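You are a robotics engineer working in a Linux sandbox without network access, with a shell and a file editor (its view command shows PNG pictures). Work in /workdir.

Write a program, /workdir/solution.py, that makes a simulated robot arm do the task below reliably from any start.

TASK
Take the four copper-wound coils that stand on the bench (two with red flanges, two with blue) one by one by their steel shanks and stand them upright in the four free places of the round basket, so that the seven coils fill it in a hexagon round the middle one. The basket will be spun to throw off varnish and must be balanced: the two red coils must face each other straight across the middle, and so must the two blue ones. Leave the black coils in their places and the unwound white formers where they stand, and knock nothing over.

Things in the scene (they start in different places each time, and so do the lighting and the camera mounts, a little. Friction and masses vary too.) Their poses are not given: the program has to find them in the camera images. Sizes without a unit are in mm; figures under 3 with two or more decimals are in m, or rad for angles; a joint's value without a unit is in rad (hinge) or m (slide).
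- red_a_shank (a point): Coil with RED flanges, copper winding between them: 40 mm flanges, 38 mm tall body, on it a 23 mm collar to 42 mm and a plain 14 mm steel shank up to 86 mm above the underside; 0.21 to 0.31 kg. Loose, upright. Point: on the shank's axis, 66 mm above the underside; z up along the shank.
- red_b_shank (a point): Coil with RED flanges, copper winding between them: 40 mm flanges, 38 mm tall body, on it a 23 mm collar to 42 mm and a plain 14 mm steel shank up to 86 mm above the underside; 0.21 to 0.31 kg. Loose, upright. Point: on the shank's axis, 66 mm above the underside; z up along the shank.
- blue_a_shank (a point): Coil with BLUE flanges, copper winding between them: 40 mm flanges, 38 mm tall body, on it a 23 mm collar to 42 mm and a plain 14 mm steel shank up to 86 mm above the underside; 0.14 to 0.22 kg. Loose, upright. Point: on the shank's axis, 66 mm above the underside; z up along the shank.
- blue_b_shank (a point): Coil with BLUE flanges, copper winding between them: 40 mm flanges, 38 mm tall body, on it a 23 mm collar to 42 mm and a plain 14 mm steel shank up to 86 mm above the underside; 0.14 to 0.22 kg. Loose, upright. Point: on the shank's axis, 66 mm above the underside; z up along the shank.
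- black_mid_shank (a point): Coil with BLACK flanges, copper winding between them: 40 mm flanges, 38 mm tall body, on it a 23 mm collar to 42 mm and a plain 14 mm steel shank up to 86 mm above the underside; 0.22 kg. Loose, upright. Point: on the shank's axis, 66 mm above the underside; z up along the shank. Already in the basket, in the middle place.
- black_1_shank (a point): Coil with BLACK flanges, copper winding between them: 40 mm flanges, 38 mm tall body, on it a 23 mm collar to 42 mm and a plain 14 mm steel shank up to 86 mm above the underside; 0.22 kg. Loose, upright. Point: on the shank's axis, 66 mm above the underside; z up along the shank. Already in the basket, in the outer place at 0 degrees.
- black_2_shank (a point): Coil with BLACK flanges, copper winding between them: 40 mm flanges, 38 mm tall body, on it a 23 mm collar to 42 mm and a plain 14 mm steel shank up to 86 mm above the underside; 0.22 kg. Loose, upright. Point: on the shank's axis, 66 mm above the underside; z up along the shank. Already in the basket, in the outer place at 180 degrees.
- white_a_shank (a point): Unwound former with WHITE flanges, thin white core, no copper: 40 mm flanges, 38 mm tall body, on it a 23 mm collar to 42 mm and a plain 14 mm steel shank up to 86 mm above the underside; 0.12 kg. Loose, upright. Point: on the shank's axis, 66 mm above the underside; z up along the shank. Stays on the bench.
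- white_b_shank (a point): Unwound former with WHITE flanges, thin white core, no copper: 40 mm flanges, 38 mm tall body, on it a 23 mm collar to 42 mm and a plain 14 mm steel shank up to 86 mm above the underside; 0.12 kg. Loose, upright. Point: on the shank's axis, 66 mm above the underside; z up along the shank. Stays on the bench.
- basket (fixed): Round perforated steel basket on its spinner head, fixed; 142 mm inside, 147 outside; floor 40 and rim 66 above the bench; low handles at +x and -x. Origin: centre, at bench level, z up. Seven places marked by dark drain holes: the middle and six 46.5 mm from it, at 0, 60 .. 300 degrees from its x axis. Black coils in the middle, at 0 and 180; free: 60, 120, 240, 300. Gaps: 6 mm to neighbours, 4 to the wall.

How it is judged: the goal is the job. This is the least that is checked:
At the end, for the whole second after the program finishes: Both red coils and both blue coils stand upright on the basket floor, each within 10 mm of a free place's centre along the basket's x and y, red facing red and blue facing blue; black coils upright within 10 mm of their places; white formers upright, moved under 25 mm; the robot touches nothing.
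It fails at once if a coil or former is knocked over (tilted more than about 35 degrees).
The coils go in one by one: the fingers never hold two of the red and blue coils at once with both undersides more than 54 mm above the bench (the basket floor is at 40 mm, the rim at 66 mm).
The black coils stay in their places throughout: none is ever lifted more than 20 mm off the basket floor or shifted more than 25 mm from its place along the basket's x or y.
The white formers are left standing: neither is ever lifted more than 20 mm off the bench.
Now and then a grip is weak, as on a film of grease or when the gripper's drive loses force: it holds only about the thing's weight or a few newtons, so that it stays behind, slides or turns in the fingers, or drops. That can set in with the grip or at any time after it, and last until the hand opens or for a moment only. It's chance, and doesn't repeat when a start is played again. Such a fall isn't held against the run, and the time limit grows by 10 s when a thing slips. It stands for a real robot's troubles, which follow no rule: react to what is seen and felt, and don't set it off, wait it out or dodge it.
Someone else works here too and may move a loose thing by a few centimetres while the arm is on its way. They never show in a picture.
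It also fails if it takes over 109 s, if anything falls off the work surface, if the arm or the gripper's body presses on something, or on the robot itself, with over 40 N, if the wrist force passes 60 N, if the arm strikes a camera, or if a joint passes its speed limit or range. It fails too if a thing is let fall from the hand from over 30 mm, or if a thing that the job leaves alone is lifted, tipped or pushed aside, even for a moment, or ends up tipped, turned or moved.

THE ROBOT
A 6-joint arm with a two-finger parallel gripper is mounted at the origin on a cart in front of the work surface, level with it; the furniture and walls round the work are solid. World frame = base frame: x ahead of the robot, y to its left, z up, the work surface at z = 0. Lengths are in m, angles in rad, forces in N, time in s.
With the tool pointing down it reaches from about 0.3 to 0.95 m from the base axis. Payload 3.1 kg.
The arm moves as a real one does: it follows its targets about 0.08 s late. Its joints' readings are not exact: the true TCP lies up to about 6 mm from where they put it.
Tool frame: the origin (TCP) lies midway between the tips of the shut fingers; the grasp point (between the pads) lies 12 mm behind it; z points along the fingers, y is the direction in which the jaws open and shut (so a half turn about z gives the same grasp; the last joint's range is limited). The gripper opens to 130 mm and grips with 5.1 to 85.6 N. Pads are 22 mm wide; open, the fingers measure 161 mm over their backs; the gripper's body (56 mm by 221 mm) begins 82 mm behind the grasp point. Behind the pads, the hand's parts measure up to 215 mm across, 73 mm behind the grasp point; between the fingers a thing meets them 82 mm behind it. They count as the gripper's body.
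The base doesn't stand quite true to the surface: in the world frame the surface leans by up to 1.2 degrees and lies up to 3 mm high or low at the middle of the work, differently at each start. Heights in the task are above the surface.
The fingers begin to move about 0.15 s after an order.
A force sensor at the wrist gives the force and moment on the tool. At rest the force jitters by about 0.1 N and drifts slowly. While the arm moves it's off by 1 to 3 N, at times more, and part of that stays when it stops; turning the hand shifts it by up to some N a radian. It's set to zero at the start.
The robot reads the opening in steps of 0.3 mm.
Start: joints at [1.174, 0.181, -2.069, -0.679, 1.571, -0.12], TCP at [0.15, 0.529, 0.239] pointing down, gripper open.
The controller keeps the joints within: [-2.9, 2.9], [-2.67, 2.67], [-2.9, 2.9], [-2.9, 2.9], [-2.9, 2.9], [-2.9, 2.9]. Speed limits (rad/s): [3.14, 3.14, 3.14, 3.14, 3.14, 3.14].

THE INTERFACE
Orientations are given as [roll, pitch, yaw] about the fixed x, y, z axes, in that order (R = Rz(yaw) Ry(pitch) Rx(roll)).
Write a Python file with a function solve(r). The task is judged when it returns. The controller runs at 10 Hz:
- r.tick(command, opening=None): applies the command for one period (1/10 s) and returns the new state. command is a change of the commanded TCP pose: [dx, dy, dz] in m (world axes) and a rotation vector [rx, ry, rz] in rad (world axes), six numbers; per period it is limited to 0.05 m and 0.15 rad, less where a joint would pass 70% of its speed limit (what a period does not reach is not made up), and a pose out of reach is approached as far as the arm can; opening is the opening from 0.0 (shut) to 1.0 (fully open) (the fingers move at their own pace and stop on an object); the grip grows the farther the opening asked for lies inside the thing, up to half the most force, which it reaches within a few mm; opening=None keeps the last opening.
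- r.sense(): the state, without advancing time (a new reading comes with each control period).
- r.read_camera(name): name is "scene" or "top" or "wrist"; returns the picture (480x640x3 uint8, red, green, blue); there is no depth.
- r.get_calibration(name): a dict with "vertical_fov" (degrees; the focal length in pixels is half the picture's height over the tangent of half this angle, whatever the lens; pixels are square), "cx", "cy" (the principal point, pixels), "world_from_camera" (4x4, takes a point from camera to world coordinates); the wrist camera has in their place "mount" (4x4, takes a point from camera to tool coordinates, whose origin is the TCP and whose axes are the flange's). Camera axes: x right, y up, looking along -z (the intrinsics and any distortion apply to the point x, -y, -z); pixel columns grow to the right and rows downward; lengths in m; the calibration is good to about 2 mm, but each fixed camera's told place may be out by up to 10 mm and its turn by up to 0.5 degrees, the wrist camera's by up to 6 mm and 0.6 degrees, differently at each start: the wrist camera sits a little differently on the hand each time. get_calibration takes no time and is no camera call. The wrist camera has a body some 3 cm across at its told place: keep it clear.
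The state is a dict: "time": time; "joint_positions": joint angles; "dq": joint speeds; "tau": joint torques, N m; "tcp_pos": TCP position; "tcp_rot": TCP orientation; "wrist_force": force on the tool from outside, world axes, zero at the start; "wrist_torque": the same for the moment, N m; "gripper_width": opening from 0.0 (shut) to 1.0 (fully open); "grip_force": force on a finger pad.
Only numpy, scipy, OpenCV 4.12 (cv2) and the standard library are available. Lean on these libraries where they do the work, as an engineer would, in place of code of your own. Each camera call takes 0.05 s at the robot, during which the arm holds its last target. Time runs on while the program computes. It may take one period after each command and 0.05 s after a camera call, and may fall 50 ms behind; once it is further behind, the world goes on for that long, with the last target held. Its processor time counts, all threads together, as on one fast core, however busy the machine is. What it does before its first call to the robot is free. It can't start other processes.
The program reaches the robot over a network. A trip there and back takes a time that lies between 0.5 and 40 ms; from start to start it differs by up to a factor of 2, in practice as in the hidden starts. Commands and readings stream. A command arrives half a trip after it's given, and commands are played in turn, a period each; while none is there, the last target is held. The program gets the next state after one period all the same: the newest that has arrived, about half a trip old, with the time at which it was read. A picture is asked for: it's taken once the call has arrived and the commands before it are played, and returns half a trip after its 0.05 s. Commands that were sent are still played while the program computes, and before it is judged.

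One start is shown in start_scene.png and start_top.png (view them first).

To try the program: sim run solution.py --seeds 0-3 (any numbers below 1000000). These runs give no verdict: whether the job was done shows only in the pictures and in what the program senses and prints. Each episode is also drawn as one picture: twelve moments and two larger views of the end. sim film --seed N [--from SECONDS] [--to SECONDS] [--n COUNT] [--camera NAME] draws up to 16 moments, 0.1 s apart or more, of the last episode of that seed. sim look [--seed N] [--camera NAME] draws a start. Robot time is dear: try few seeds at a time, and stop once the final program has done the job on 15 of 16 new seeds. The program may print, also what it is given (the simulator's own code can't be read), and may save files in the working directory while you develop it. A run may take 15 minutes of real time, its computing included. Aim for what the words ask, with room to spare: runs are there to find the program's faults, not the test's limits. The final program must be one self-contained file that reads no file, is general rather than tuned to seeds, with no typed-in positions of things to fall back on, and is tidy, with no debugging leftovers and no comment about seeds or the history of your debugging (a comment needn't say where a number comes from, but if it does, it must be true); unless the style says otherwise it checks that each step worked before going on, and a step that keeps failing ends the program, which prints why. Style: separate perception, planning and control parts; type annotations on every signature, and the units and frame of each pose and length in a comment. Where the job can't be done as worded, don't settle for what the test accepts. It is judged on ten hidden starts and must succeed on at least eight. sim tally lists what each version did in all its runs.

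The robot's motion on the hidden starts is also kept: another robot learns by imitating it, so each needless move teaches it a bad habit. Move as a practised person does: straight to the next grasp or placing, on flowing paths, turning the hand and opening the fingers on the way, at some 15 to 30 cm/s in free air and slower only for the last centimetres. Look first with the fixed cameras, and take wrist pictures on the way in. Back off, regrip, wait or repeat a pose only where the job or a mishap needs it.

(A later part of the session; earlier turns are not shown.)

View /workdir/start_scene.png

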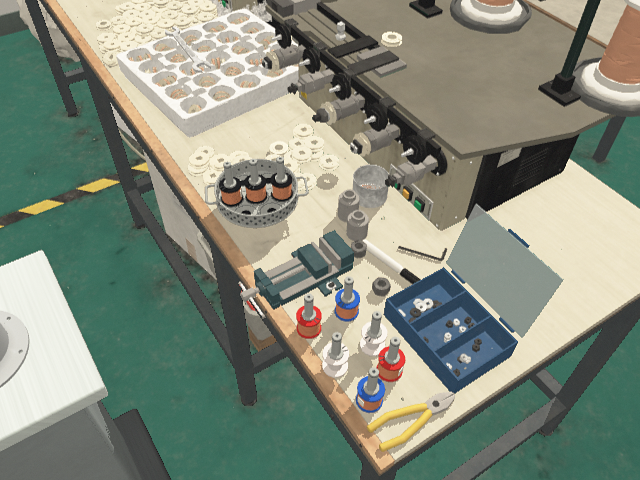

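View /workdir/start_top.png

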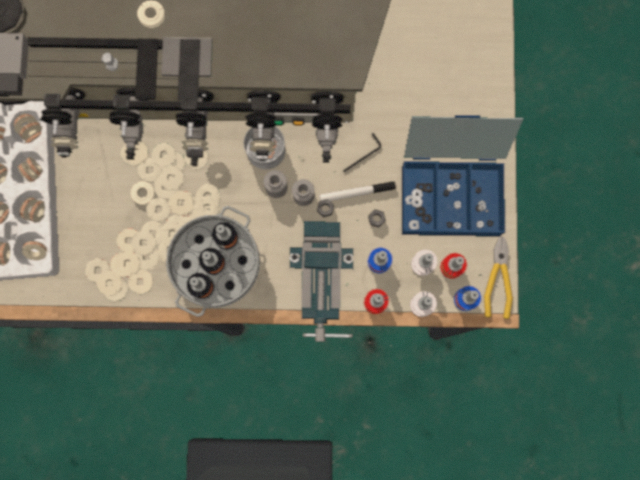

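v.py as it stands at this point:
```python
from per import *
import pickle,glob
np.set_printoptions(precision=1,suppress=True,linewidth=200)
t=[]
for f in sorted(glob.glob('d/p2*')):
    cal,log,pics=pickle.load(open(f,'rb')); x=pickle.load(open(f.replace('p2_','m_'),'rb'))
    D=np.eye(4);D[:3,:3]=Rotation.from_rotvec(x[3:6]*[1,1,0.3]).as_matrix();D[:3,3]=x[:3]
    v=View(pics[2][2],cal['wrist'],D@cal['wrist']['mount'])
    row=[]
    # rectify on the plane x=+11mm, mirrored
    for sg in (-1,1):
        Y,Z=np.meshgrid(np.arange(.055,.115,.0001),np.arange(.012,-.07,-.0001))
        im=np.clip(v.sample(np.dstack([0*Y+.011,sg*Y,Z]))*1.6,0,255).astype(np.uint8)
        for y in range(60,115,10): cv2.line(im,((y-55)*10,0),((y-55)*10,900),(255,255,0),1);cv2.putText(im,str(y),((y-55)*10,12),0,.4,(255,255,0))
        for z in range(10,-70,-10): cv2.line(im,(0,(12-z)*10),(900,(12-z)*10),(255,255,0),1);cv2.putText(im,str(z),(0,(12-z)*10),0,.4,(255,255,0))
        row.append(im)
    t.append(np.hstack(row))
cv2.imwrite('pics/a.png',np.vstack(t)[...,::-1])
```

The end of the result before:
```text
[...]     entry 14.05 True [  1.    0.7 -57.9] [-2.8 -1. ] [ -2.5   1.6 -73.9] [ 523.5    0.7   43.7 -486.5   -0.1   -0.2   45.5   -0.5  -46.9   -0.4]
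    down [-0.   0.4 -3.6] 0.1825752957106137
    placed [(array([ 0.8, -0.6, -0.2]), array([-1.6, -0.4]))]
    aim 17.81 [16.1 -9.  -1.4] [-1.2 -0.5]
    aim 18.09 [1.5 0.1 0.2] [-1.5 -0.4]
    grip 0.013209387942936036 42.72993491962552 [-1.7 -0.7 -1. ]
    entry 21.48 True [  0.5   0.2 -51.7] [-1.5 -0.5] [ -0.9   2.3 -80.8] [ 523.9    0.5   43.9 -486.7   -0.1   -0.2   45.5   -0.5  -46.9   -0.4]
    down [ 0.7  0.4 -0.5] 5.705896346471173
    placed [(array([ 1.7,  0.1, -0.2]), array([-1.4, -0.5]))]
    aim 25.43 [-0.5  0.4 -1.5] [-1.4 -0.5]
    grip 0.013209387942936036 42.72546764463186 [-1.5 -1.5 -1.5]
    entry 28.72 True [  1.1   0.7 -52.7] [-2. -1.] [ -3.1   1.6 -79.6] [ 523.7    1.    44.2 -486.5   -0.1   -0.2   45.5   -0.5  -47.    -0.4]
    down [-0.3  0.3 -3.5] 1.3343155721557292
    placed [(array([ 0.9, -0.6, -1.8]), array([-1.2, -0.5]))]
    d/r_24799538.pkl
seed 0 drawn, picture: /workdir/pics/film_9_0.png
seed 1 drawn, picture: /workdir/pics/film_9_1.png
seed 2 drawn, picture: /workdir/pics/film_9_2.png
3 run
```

```bash
cd /workdir; cat > lg.py <<'E'
import pickle,sys,numpy as np
np.set_printoptions(precision=1,suppress=True,linewidth=200,floatmode='fixed')
cal,log,pics=pickle.load(open(sys.argv[1],'rb'));t0,t1=map(float,sys.argv[2:4])
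P={p[4] for p in pics}
for i,(c,o,s) in enumerate(log):
    if t0<=s['time']<=t1: print('*' if i in P else ' ',f"{s['time']:.2f}",np.array(c[:3])*1e3,s['tcp_pos']*1e3,np.degrees([s['tcp_rot'][0]%(2*np.pi)-np.pi,*s['tcp_rot'][1:]]),o and round(o,2),f"w{s['gripper_width']*130:.1f} g{s['grip_force']:.1f}",s['wrist_force'],s['wrist_torque']*100)
E
cat > pc.py <<'E'
import pickle,sys,numpy as np,cv2
cal,log,pics=pickle.load(open(sys.argv[1],'rb'));t0,t1=map(float,sys.argv[2:4])
ims=[]
for n,im,a,b,_ in pics:
    if t0<=b['time']<=t1:
        im=cv2.convertScaleAbs(im,alpha=1.2);cv2.putText(im,f"{b['time']:.2f}",(5,20),0,.7,(255,255,0),2);ims.append(im)
while len(ims)%3: ims.append(ims[0]*0)
cv2.imwrite('pics/a.png',np.vstack([np.hstack(ims[i:i+3]) for i in range(0,len(ims),3)])[...,::-1])
E
python3 lg.py d/r_24768085.pkl 9.5 19; python3 lg.py d/r_24741725.pkl 12 16; python3 pc.py d/r_24768085.pkl 7 32; cp pics/a.png pics/b.png; python3 pc.py d/r_24741725.pkl 7 16
```

View /workdir/pics/b.png

View /workdir/pics/a.png

```text
* 9.54 [-0.5 -7.9  7.6] [545.7  47.5 158.1] [ 0.0  0.2 -0.0] 0.26 w33.9 g0.0 [ 1.9 -0.2 -2.6] [ 6.9 -5.5 -1.2]
  9.64 [ -1.0 -16.9   4.0] [545.5  40.1 164.4] [0.0 0.1 0.1] 0.26 w33.9 g0.0 [ 3.9 -1.4  1.4] [ 8.1 -7.3 -2.6]
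  9.74 [ -1.5 -24.2   2.3] [545.2  23.3 169.5] [0.0 0.0 0.1] 0.26 w33.9 g0.0 [ 1.6 -0.7  0.1] [ 4.0 -2.5 -1.5]
  9.84 [ -2.0 -27.8   0.9] [544.8  -0.6 172.7] [-0.0 -0.1  0.1] 0.26 w33.9 g0.0 [ 1.8 -0.5  1.3] [-2.2 -8.7 -0.4]
  9.94 [ -2.3 -27.8   0.1] [543.7 -28.3 174.4] [-0.0 -0.2  0.0] 0.26 w33.9 g0.0 [ 1.3 -0.4 -0.9] [-3.8 -7.5 -1.8]
  10.04 [ -2.4 -27.8  -0.7] [541.4 -56.3 174.6] [-0.0 -0.2 -0.0] 0.26 w33.9 g0.0 [ 2.2 -0.4 -0.9] [-8.8 -8.0 -3.5]
  10.14 [ -2.2 -27.8  -0.7] [537.9 -84.0 174.2] [-0.0 -0.1 -0.0] 0.26 w33.9 g0.0 [ 2.1 -0.5 -1.7] [-7.2 -3.5 -2.6]
  10.24 [ -1.7 -27.8  -0.6] [ 535.1 -111.7  173.3] [-0.0 -0.1 -0.0] 0.26 w33.9 g0.0 [-0.8 -0.1  0.9] [-7.7 -6.4 -1.8]
  10.34 [ -1.3 -27.8  -0.3] [ 533.4 -139.5  172.9] [-0.0 -0.1 -0.0] 0.26 w33.9 g0.0 [ 1.6 -2.7 -1.3] [-8.3 -4.4 -1.3]
  10.44 [ -1.3 -27.8  -0.2] [ 532.0 -167.3  172.6] [-0.0 -0.1 -0.0] 0.26 w33.9 g0.0 [1.1 0.1 0.2] [-7.2 -4.9 -2.8]
  10.54 [ -1.4 -27.8  -0.2] [ 530.7 -195.1  172.4] [-0.1 -0.1 -0.0] 0.26 w33.9 g0.0 [ 3.8 -2.9  0.9] [-7.8 -4.0 -2.4]
  10.64 [ -1.5 -27.7  -2.2] [ 529.5 -223.0  172.1] [-0.1 -0.1 -0.0] 0.26 w33.9 g0.0 [ 2.7 -4.6  0.6] [-9.3 -7.2 -1.9]
  10.74 [ -1.5 -26.6  -6.8] [ 528.1 -250.7  169.7] [-0.1 -0.1 -0.0] 0.26 w33.9 g0.0 [ 3.0 -4.1  2.3] [-9.1 -8.8 -2.5]
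  10.84 [ -1.2 -18.6 -12.3] [ 525.5 -276.8  162.2] [-0.1  0.0 -0.1] 0.26 w33.9 g0.0 [ 1.7 -3.9 -0.9] [-11.8  -7.7  -2.6]
  10.94 [ -0.2  -7.6 -14.3] [ 523.0 -297.2  150.3] [-0.3  0.2 -0.3] 0.26 w33.9 g0.0 [ 2.2 -5.1 -0.0] [-27.8  -2.6  -2.9]
  11.04 [ 0.6 -1.1 -9.4] [ 523.2 -306.0  137.3] [-0.3  0.2 -0.3] 0.26 w33.9 g0.0 [ 2.1 -4.0 -0.7] [-20.7  -4.2  -2.4]
* 11.22 [  0.5   0.6 -11.0] [ 525.7 -307.3  126.3] [-0.3 -0.1 -0.2] None w33.9 g0.0 [ 2.1 -2.1  2.5] [-12.6  -8.0  -1.7]
  11.32 [ -0.3   0.8 -11.5] [ 526.5 -305.1  116.1] [-0.2 -0.1  0.0] None w33.9 g0.0 [ 0.4 -2.7  0.3] [-9.5 -5.5 -2.3]
  11.43 [ -0.6   0.1 -11.5] [ 526.8 -302.9  104.0] [ 0.1 -0.2  0.1] None w33.9 g0.0 [ 1.9 -3.5 -1.9] [-8.5 -6.0 -2.0]
  11.53 [ -0.6  -0.7 -11.5] [ 526.3 -302.5   92.4] [ 0.1 -0.1  0.1] None w33.9 g0.0 [ 1.5 -2.4 -1.1] [-8.7 -6.1 -2.6]
  11.62 [ -0.5  -0.7 -11.5] [ 526.1 -302.4   80.8] [ 0.1 -0.1  0.1] None w33.9 g0.0 [ 1.4 -2.6  1.0] [-6.4 -7.1 -2.3]
  11.72 [-0.4 -0.8 -9.5] [ 525.7 -302.8   69.5] [ 0.2 -0.1  0.1] None w33.9 g0.0 [ 2.0 -2.8  0.9] [-6.6 -5.7 -3.1]
  11.82 [-0.3 -0.6 -3.2] [ 524.6 -303.7   60.1] [ 0.2 -0.0  0.1] None w33.9 g0.0 [ 0.5 -2.4 -0.8] [-7.8 -4.7 -2.3]
  11.93 [-0.0 -0.4  0.0] [ 524.0 -304.9   56.5] [ 0.1 -0.0  0.1] 0.0 w33.9 g0.0 [ 2.0 -2.5 -0.4] [-9.3 -4.7 -3.4]
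  12.03 [0.0 0.0 0.0] [ 523.8 -305.9   56.4] [ 0.0 -0.1  0.0] 0.0 w32.7 g0.0 [ 1.8 -2.3 -0.2] [-10.6  -6.3  -3.1]
  12.12 [0.0 0.0 0.0] [ 523.3 -306.7   56.4] [-0.1  0.0 -0.0] 0.0 w13.2 g43.0 [ 2.6 -2.9 -1.6] [-7.7 -5.6 -1.0]
  12.22 [0.0 0.0 3.6] [ 523.3 -306.7   56.3] [-0.0  0.0 -0.0] None w12.9 g42.8 [ 1.8 -1.8 -1.2] [-8.7 -7.8 -2.6]
  12.32 [ 0.4  0.5 10.6] [ 521.9 -305.6   58.2] [ 0.2  0.2 -0.0] None w12.9 g42.8 [ 1.5 -1.3 -4.4] [-7.2 -3.2 -0.8]
  12.43 [ 0.8  0.2 17.8] [ 521.3 -304.9   68.2] [ 0.3  0.3 -0.0] None w12.9 g42.8 [ 0.6 -0.8 -4.3] [-9.2 -2.2 -0.5]
  12.53 [ 1.0 -0.0 24.9] [ 522.2 -305.4   86.3] [ 0.3  0.3 -0.1] None w12.9 g42.8 [ 1.1  0.0 -4.1] [-8.9 -3.4 -1.1]
  12.62 [ 0.8  0.4 28.2] [ 523.3 -305.7  110.8] [ 0.2  0.2 -0.1] None w12.9 g42.8 [ 1.4 -1.8 -2.8] [-9.7 -6.7 -2.7]
  12.72 [ 1.2  4.5 27.8] [ 524.4 -305.5  138.8] [ 0.1  0.2 -0.1] None w12.9 g42.8 [ 1.9 -3.0 -1.6] [-13.8 -11.2  -3.1]
  12.82 [ 2.2 11.3 25.3] [ 524.2 -303.5  166.7] [-0.2  0.3 -0.3] None w12.9 g42.8 [-0.4 -6.1 -2.3] [-58.6  11.8  -1.9]
  12.93 [ 3.5 18.9 18.3] [ 526.7 -292.4  191.9] [-0.2  0.2 -0.4] None w12.9 g42.8 [ 1.7 -5.0 -1.4] [-25.9  -5.4  -3.3]
  13.03 [ 4.7 25.4 10.3] [ 530.5 -273.8  210.3] [-0.2  0.2 -0.4] None w12.9 g42.8 [ 2.3 -5.7 -0.8] [-27.6  -1.5  -3.7]
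  13.12 [ 5.1 27.5  2.9] [ 536.2 -249.4  221.7] [-0.3  0.1 -0.4] None w12.9 g42.8 [ 1.6 -2.8  0.7] [-18.2  -8.5  -0.2]
  13.22 [ 5.1 27.8  0.0] [ 542.3 -222.3  226.2] [-0.4 -0.0 -0.4] None w12.9 g42.8 [ 1.3 -2.7 -1.6] [-11.3  -5.3  -1.8]
  13.32 [ 5.1 27.8  0.3] [ 547.4 -193.0  225.9] [-0.3  0.1 -0.3] None w12.9 g42.8 [ 3.2 -3.3 -2.7] [-7.8 -3.0 -2.6]
  13.43 [ 5.1 27.8  0.4] [ 552.8 -163.4  225.6] [ 0.1  0.1 -0.3] None w12.9 g42.8 [ 2.5 -0.1 -0.9] [ 1.3 -6.2 -3.1]
  13.53 [ 5.1 27.8  0.5] [ 557.8 -135.7  225.9] [ 0.1  0.1 -0.3] None w12.9 g42.8 [ 0.9 -0.7 -3.4] [-6.0 -4.3 -1.4]
  13.62 [ 5.1 27.8  0.4] [ 563.1 -108.1  226.6] [ 0.0  0.1 -0.4] None w12.9 g42.8 [ 0.2 -1.6 -3.7] [-6.9 -6.6 -3.7]
  13.72 [ 5.1 27.7 -0.2] [567.7 -80.2 226.7] [ 0.0  0.1 -0.4] None w12.9 g42.8 [-0.0 -1.6 -2.7] [-7.2 -5.3 -2.3]
  13.82 [ 5.0 27.5 -3.8] [571.7 -52.3 226.3] [ 0.0  0.1 -0.4] None w12.9 g42.8 [ 0.1 -2.7 -1.5] [-8.6 -7.2 -1.3]
  13.93 [  4.5  24.8 -10.0] [576.4 -25.1 222.2] [ 0.0  0.1 -0.4] None w12.9 g42.8 [ 0.8 -2.7 -0.7] [ 1.2 -5.8 -3.1]
  14.03 [  2.8  15.2 -15.6] [582.6  -1.3 214.2] [ 0.0 -0.1 -0.4] None w12.9 g42.8 [ 0.9 -0.4 -0.3] [ 21.4 -14.8  -2.3]
  14.12 [  1.0   5.5 -15.6] [585.7  14.0 199.6] [ 0.0 -0.1 -0.3] None w12.9 g42.8 [ 1.9  1.2 -2.0] [24.7 -5.1 -3.4]
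  14.22 [-0.5  0.8 -9.6] [586.1  20.2 184.0] [ 0.0  0.0 -0.4] None w12.9 g42.8 [ 2.4 -0.2 -4.3] [ 6.2 -5.7 -2.9]
* 14.41 [ -1.5  -0.1 -10.1] [586.6  21.5 172.7] [ 0.0 -0.1 -0.3] None w12.9 g42.8 [ 3.0 -2.2  0.1] [ -6.7 -14.9  -4.3]
  14.51 [ -1.6  -0.3 -10.1] [585.3  21.6 163.8] [ 0.0 -0.1 -0.3] None w12.9 g42.8 [ 2.0 -1.5 -1.0] [-7.8 -3.0 -2.7]
  14.61 [ -0.5   0.2 -10.2] [583.3  21.8 153.1] [ 0.0 -0.0 -0.2] None w12.9 g42.8 [ 1.6 -2.4 -1.9] [-9.0 -6.4 -2.2]
  14.71 [ -0.2  -0.1 -10.2] [582.8  21.8 142.9] [ 0.0 -0.0 -0.3] None w12.9 g42.8 [ 1.7 -2.0 -2.2] [-7.2 -6.1 -2.2]
  14.81 [ -0.1  -0.1 -10.2] [582.6  21.8 132.7] [ 0.0 -0.0 -0.3] None w12.9 g42.8 [ 2.2 -1.1 -1.5] [-6.6 -6.3 -4.3]
  14.91 [  0.0  -0.1 -10.0] [582.5  21.8 122.5] [ 0.0 -0.0 -0.2] None w12.9 g42.8 [ 0.8 -2.7 -3.2] [-8.3 -4.6 -2.1]
  15.01 [ 0.0 -0.1 -5.8] [582.2  21.8 112.7] [ 0.0  0.0 -0.2] None w12.9 g42.8 [ 1.0 -2.7 -3.8] [-6.3 -3.8 -3.3]
  15.11 [ 0.1 -0.1 -1.5] [582.1  21.8 106.7] [ 0.0  0.1 -0.1] None w12.9 g42.8 [ 1.5 -1.4 -3.0] [-7.5 -5.9 -1.8]
  15.21 [ 0.1 -0.1 -1.5] [582.6  21.7 104.9] [ 0.0 -0.0 -0.1] None w12.9 g42.8 [ 1.7 -2.1 -2.3] [-6.5 -7.5 -1.4]
  15.31 [-0.0 -0.1 -1.5] [582.8  21.7 103.5] [ 0.0 -0.1 -0.1] None w12.9 g42.8 [ 1.4 -1.9 -2.6] [-8.3 -6.0 -1.9]
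  15.41 [-0.1 -0.1 -1.5] [582.7  21.7 101.9] [ 0.0 -0.0 -0.0] None w12.9 g42.8 [ 1.9 -2.4 -1.8] [-7.1 -5.9 -1.0]
  15.51 [-0.0 -0.1 -1.5] [582.6  21.7 100.3] [ 0.0 -0.0 -0.0] None w12.9 g42.8 [ 1.7 -2.2 -2.4] [-4.1 -7.3 -1.9]
  15.61 [-0.0 -0.1 -1.5] [583.5  21.6  99.8] [-0.0 -0.2  0.1] None w12.9 g42.8 [ 0.8 -2.5  5.1] [-3.0 27.1 -0.3]
  15.71 [-0.3 -0.0  0.0] [584.5  21.4  99.7] [-0.0 -0.4  0.3] 0.26 w12.9 g42.8 [ 0.2 -2.0 10.1] [ 6.5 45.5  0.5]
  15.81 [0.0 0.0 0.0] [584.3  21.3  99.6] [-0.1 -0.4  0.3] 0.26 w14.1 g0.1 [ 2.7 -2.1  2.4] [-11.6 -14.1  -1.8]
  15.91 [0.0 0.0 0.0] [583.1  21.4  98.1] [-0.0 -0.2  0.3] 0.26 w30.2 g0.0 [ 2.0 -1.5 -0.2] [-8.6 -3.8 -2.2]
  16.01 [0.1 0.1 3.2] [582.7  21.4  97.7] [-0.0 -0.1  0.2] None w33.6 g0.0 [ 2.0 -1.9  1.3] [ -7.6 -11.8  -2.0]
  16.11 [0.3 0.3 9.7] [580.2  21.6  98.5] [0.0 0.3 0.1] None w33.9 g0.0 [ 1.3 -2.1 -1.5] [-8.9 -0.3 -0.5]
  16.21 [ 1.3  0.4 16.1] [580.6  21.5 108.1] [0.0 0.4 0.0] None w33.9 g0.0 [ 2.0 -3.2 -2.0] [-8.0 -4.6 -1.2]
  16.31 [ 1.4  0.6 18.8] [582.4  21.4 124.2] [ 0.0  0.3 -0.0] None w33.9 g0.0 [ 2.0 -3.1 -0.4] [-6.7 -6.8 -1.0]
  16.41 [ 0.8  0.6 12.8] [584.4  21.4 142.6] [ 0.0  0.1 -0.0] None w33.9 g0.0 [ 0.8 -3.1  2.3] [ -9.4 -10.8  -2.4]
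* 16.59 [-1.1 -7.2  7.5] [584.9  21.5 157.3] [ 0.0  0.2 -0.1] 0.26 w33.9 g0.0 [ 1.3 -0.7 -2.1] [ 5.0 -4.4 -2.5]
  16.69 [ -2.2 -16.1   4.0] [584.0  15.0 163.5] [0.0 0.1 0.1] 0.26 w33.9 g0.0 [0.8 1.1 0.7] [  9.0 -10.0  -1.4]
  16.79 [ -3.1 -23.1   2.4] [582.9  -0.8 168.8] [0.0 0.0 0.1] 0.26 w33.9 g0.0 [ 1.9 -0.1 -0.0] [ 4.3 -7.9 -1.7]
  16.89 [ -3.6 -26.9   1.0] [581.6 -23.9 172.8] [-0.0 -0.2  0.0] 0.26 w33.9 g0.0 [ 4.1 -1.5  1.1] [-1.4 -8.4 -1.9]
  16.99 [ -3.6 -27.0   0.1] [578.3 -50.6 174.0] [-0.0 -0.2  0.0] 0.26 w33.9 g0.0 [ 1.9 -2.3  0.3] [-6.2 -6.1 -0.2]
  17.09 [ -3.6 -27.0  -0.6] [574.5 -77.8 174.1] [-0.0 -0.2 -0.0] 0.26 w33.9 g0.0 [ 2.6 -2.6  1.4] [-8.6 -7.6 -0.5]
  17.19 [ -3.6 -27.0  -0.5] [ 570.2 -104.8  174.0] [-0.1 -0.2 -0.0] 0.26 w33.9 g0.0 [ 2.1 -3.0 -0.0] [-7.9 -3.6 -2.4]
  17.29 [ -3.6 -27.0  -0.5] [ 565.2 -131.4  173.0] [-0.0 -0.1 -0.0] 0.26 w33.9 g0.0 [ 0.5 -1.6 -0.3] [-7.4 -3.2 -2.1]
  17.39 [ -3.6 -27.0  -0.2] [ 561.5 -158.4  172.7] [-0.1 -0.1 -0.0] 0.26 w33.9 g0.0 [ 1.8 -1.7 -0.6] [-8.0 -6.7 -2.5]
  17.49 [ -3.6 -27.0  -0.1] [ 557.9 -185.3  172.4] [-0.1 -0.1 -0.0] 0.26 w33.9 g0.0 [ 2.5 -0.9 -1.5] [-8.1 -5.9 -2.5]
  17.59 [ -3.6 -27.0  -0.0] [ 554.2 -212.3  172.3] [-0.1 -0.1 -0.0] 0.26 w33.9 g0.0 [ 1.6 -0.8 -0.9] [-7.1 -5.2 -3.1]
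  17.69 [ -3.6 -27.0  -0.0] [ 550.6 -239.3  172.3] [-0.1 -0.1 -0.0] 0.26 w33.9 g0.0 [ 0.1 -1.5 -0.3] [-6.9 -4.2 -0.6]
  17.79 [ -3.6 -27.0  -0.2] [ 547.0 -266.3  172.3] [-0.1 -0.1 -0.0] 0.26 w33.9 g0.0 [ 1.8 -3.1  0.7] [-9.2 -4.3 -0.8]
  17.89 [ -3.6 -26.9  -2.5] [ 543.4 -293.3  171.9] [-0.1 -0.1 -0.0] 0.26 w33.9 g0.0 [2.6 0.5 0.6] [-8.9 -7.4 -3.7]
  17.99 [ -3.4 -25.5  -7.1] [ 539.9 -320.2  169.4] [-0.1 -0.2 -0.0] 0.26 w33.9 g0.0 [ 0.7 -1.0  0.4] [-10.0  -7.8  -0.3]
  18.09 [ -2.3 -17.4 -12.3] [ 535.4 -345.2  161.7] [-0.1  0.0 -0.1] 0.26 w33.9 g0.0 [ 0.8 -2.8  1.4] [-10.5  -8.1  -2.2]
  18.19 [ -1.0  -7.0 -13.9] [ 531.2 -364.4  149.5] [-0.2  0.2 -0.3] 0.26 w33.9 g0.0 [-0.1 -6.1 -0.5] [-29.3   1.1  -0.9]
  18.29 [ 0.3 -1.0 -9.1] [ 531.0 -372.1  136.6] [-0.2  0.2 -0.3] 0.26 w33.9 g0.0 [ 1.8 -3.6 -0.9] [-18.9  -1.9  -1.8]
* 18.48 [  0.1   0.6 -11.0] [ 533.4 -373.2  125.9] [-0.2 -0.1 -0.1] None w33.9 g0.0 [ 2.2 -2.5  1.9] [-12.5  -6.3  -2.0]
  18.57 [ -0.7   0.7 -11.6] [ 533.9 -371.5  115.9] [-0.2 -0.1  0.0] None w33.9 g0.0 [ 0.8 -1.5  0.7] [-10.0  -6.1  -1.6]
  18.68 [ -0.8   0.1 -11.6] [ 534.0 -368.7  103.4] [ 0.1 -0.1  0.1] None w33.9 g0.0 [ 2.2 -1.8 -0.1] [-8.0 -5.0 -2.1]
  18.77 [ -0.8  -0.8 -11.6] [ 533.4 -368.4   91.6] [ 0.1 -0.1  0.1] None w33.9 g0.0 [ 2.1 -2.0  1.3] [-7.5 -5.6 -3.5]
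  18.88 [ -0.7  -0.8 -11.6] [ 533.2 -368.2   79.9] [ 0.2 -0.2  0.1] None w33.9 g0.0 [ 1.7 -0.5 -0.1] [-7.2 -5.1 -2.5]
  18.98 [-0.6 -0.9 -9.6] [ 532.2 -369.2   68.4] [ 0.1 -0.1  0.1] None w33.9 g0.0 [ 1.3 -2.0 -1.1] [-8.4 -4.4 -2.9]
  12.07 [ 0.1 -0.3  0.0] [ 534.0 -304.3   55.2] [0.0 0.1 0.0] 0.0 w33.9 g0.0 [-1.7  0.3 -1.1] [-0.5  3.7  0.1]
  12.18 [0.0 0.0 0.0] [ 534.3 -304.4   55.1] [-0.0 -0.0  0.0] 0.0 w31.9 g0.0 [-2.0  0.0  0.1] [-1.5  0.7 -1.5]
  12.28 [0.0 0.0 0.0] [ 534.6 -304.1   55.2] [ 0.1 -0.1  0.0] 0.0 w13.2 g42.7 [-1.3 -0.1 -0.8] [-3.8 -7.7 -0.5]
  12.38 [0.0 0.0 3.7] [ 535.0 -303.2   55.0] [ 0.2 -0.1  0.0] None w13.2 g42.7 [-1.2 -0.3 -2.1] [-4.0 -6.7  0.9]
  12.47 [-0.3 -0.6 10.9] [ 533.1 -302.8   57.7] [0.2 0.2 0.0] None w13.2 g42.7 [-2.6 -0.1 -3.6] [ 0.6  2.0 -0.2]
  12.57 [ 0.3 -0.7 18.2] [ 532.3 -303.0   68.9] [0.2 0.3 0.0] None w13.2 g42.7 [-1.4  0.5 -2.4] [ 0.5  4.5 -0.2]
  12.68 [ 0.5 -0.6 25.4] [ 533.1 -303.6   88.0] [0.1 0.3 0.0] None w13.2 g42.7 [-2.2  0.6 -1.2] [-1.1  5.4 -0.7]
  12.78 [ 0.3 -0.0 28.6] [ 534.0 -304.2  113.5] [0.1 0.3 0.0] None w13.2 g42.7 [-2.3 -1.0 -0.7] [-2.8  0.8 -1.4]
  12.88 [-0.5  4.8 28.0] [ 534.3 -304.3  142.1] [0.0 0.2 0.0] None w13.2 g42.7 [-0.8 -1.5 -2.1] [-14.8   2.3  -0.6]
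  12.97 [-1.4 13.0 24.6] [ 533.6 -299.3  170.0] [-0.0  0.1 -0.0] None w13.2 g42.7 [-1.0 -1.5  0.6] [-20.1  -0.4   0.2]
  13.07 [-2.1 20.8 16.8] [ 532.4 -286.1  193.9] [-0.1  0.0 -0.1] None w13.2 g42.7 [-1.7 -0.4  0.3] [-20.2  -0.2  -1.1]
  13.18 [-2.7 26.9  8.7] [ 532.1 -266.1  212.2] [-0.2 -0.2 -0.1] None w13.2 g42.7 [-1.0  0.6  2.3] [-18.8  -5.0  -1.0]
  13.28 [-2.8 28.3  1.8] [ 529.7 -239.3  220.6] [-0.2 -0.2 -0.1] None w13.2 g42.7 [-0.3  0.9 -0.4] [-5.9  0.5 -0.8]
  13.38 [-2.8 28.4  0.0] [ 526.0 -210.4  221.9] [-0.1 -0.0 -0.1] None w13.2 g42.7 [-1.7  1.8 -1.2] [ 0.4  4.3 -2.2]
  13.47 [-2.8 28.4  0.3] [ 522.6 -181.6  221.4] [ 0.0  0.1 -0.1] None w13.2 g42.7 [-3.4 -1.6 -1.5] [-0.4  2.2 -0.3]
  13.57 [-2.8 28.4  0.5] [ 519.8 -153.2  221.8] [-0.0  0.1 -0.2] None w13.2 g42.7 [-1.9 -0.7 -1.0] [-1.5  2.0 -2.2]
  13.68 [-2.8 28.4  0.4] [ 517.0 -124.8  222.3] [-0.0  0.1 -0.2] None w13.2 g42.7 [-1.4 -1.0 -1.9] [-1.4  1.9 -0.6]
  13.78 [-2.8 28.4  0.2] [514.2 -96.3 222.7] [-0.0  0.1 -0.2] None w13.2 g42.7 [-1.2 -1.0 -1.1] [-0.7  1.5 -1.0]
  13.88 [-2.8 28.4  0.1] [511.4 -67.9 222.9] [-0.0  0.1 -0.3] None w13.2 g42.7 [-0.5 -0.9 -1.3] [-3.5  2.0 -2.7]
  13.97 [-2.8 28.4 -0.3] [508.6 -39.4 223.0] [-0.0  0.1 -0.3] None w13.2 g42.7 [-1.8  0.5 -1.0] [-0.3  1.0 -0.3]
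  14.07 [-2.8 28.2 -3.6] [506.0 -10.9 222.3] [-0.1  0.1 -0.3] None w13.2 g42.7 [-0.9 -0.5 -1.0] [-2.1 -0.6  0.4]
  14.18 [-2.6 25.6 -9.8] [503.4  18.0 218.9] [-0.1 -0.1 -0.2] None w13.2 g42.7 [-0.3  0.8  2.9] [-0.7  3.0 -0.1]
  14.28 [ -1.6  15.9 -15.6] [501.3  43.3 209.5] [ 0.2 -0.2 -0.1] None w13.2 g42.7 [-1.8  1.1  1.2] [16.4  0.9 -0.5]
  14.38 [ -1.1   5.7 -15.9] [499.2  58.4 194.2] [ 0.2 -0.2 -0.1] None w13.2 g42.7 [-2.8  1.4 -0.3] [12.6  4.7  0.4]
  14.47 [-0.5  0.8 -9.7] [497.4  64.3 178.8] [ 0.2  0.0 -0.1] None w13.2 g42.7 [-3.3  2.4 -3.6] [ 3.3  9.6 -0.7]
```

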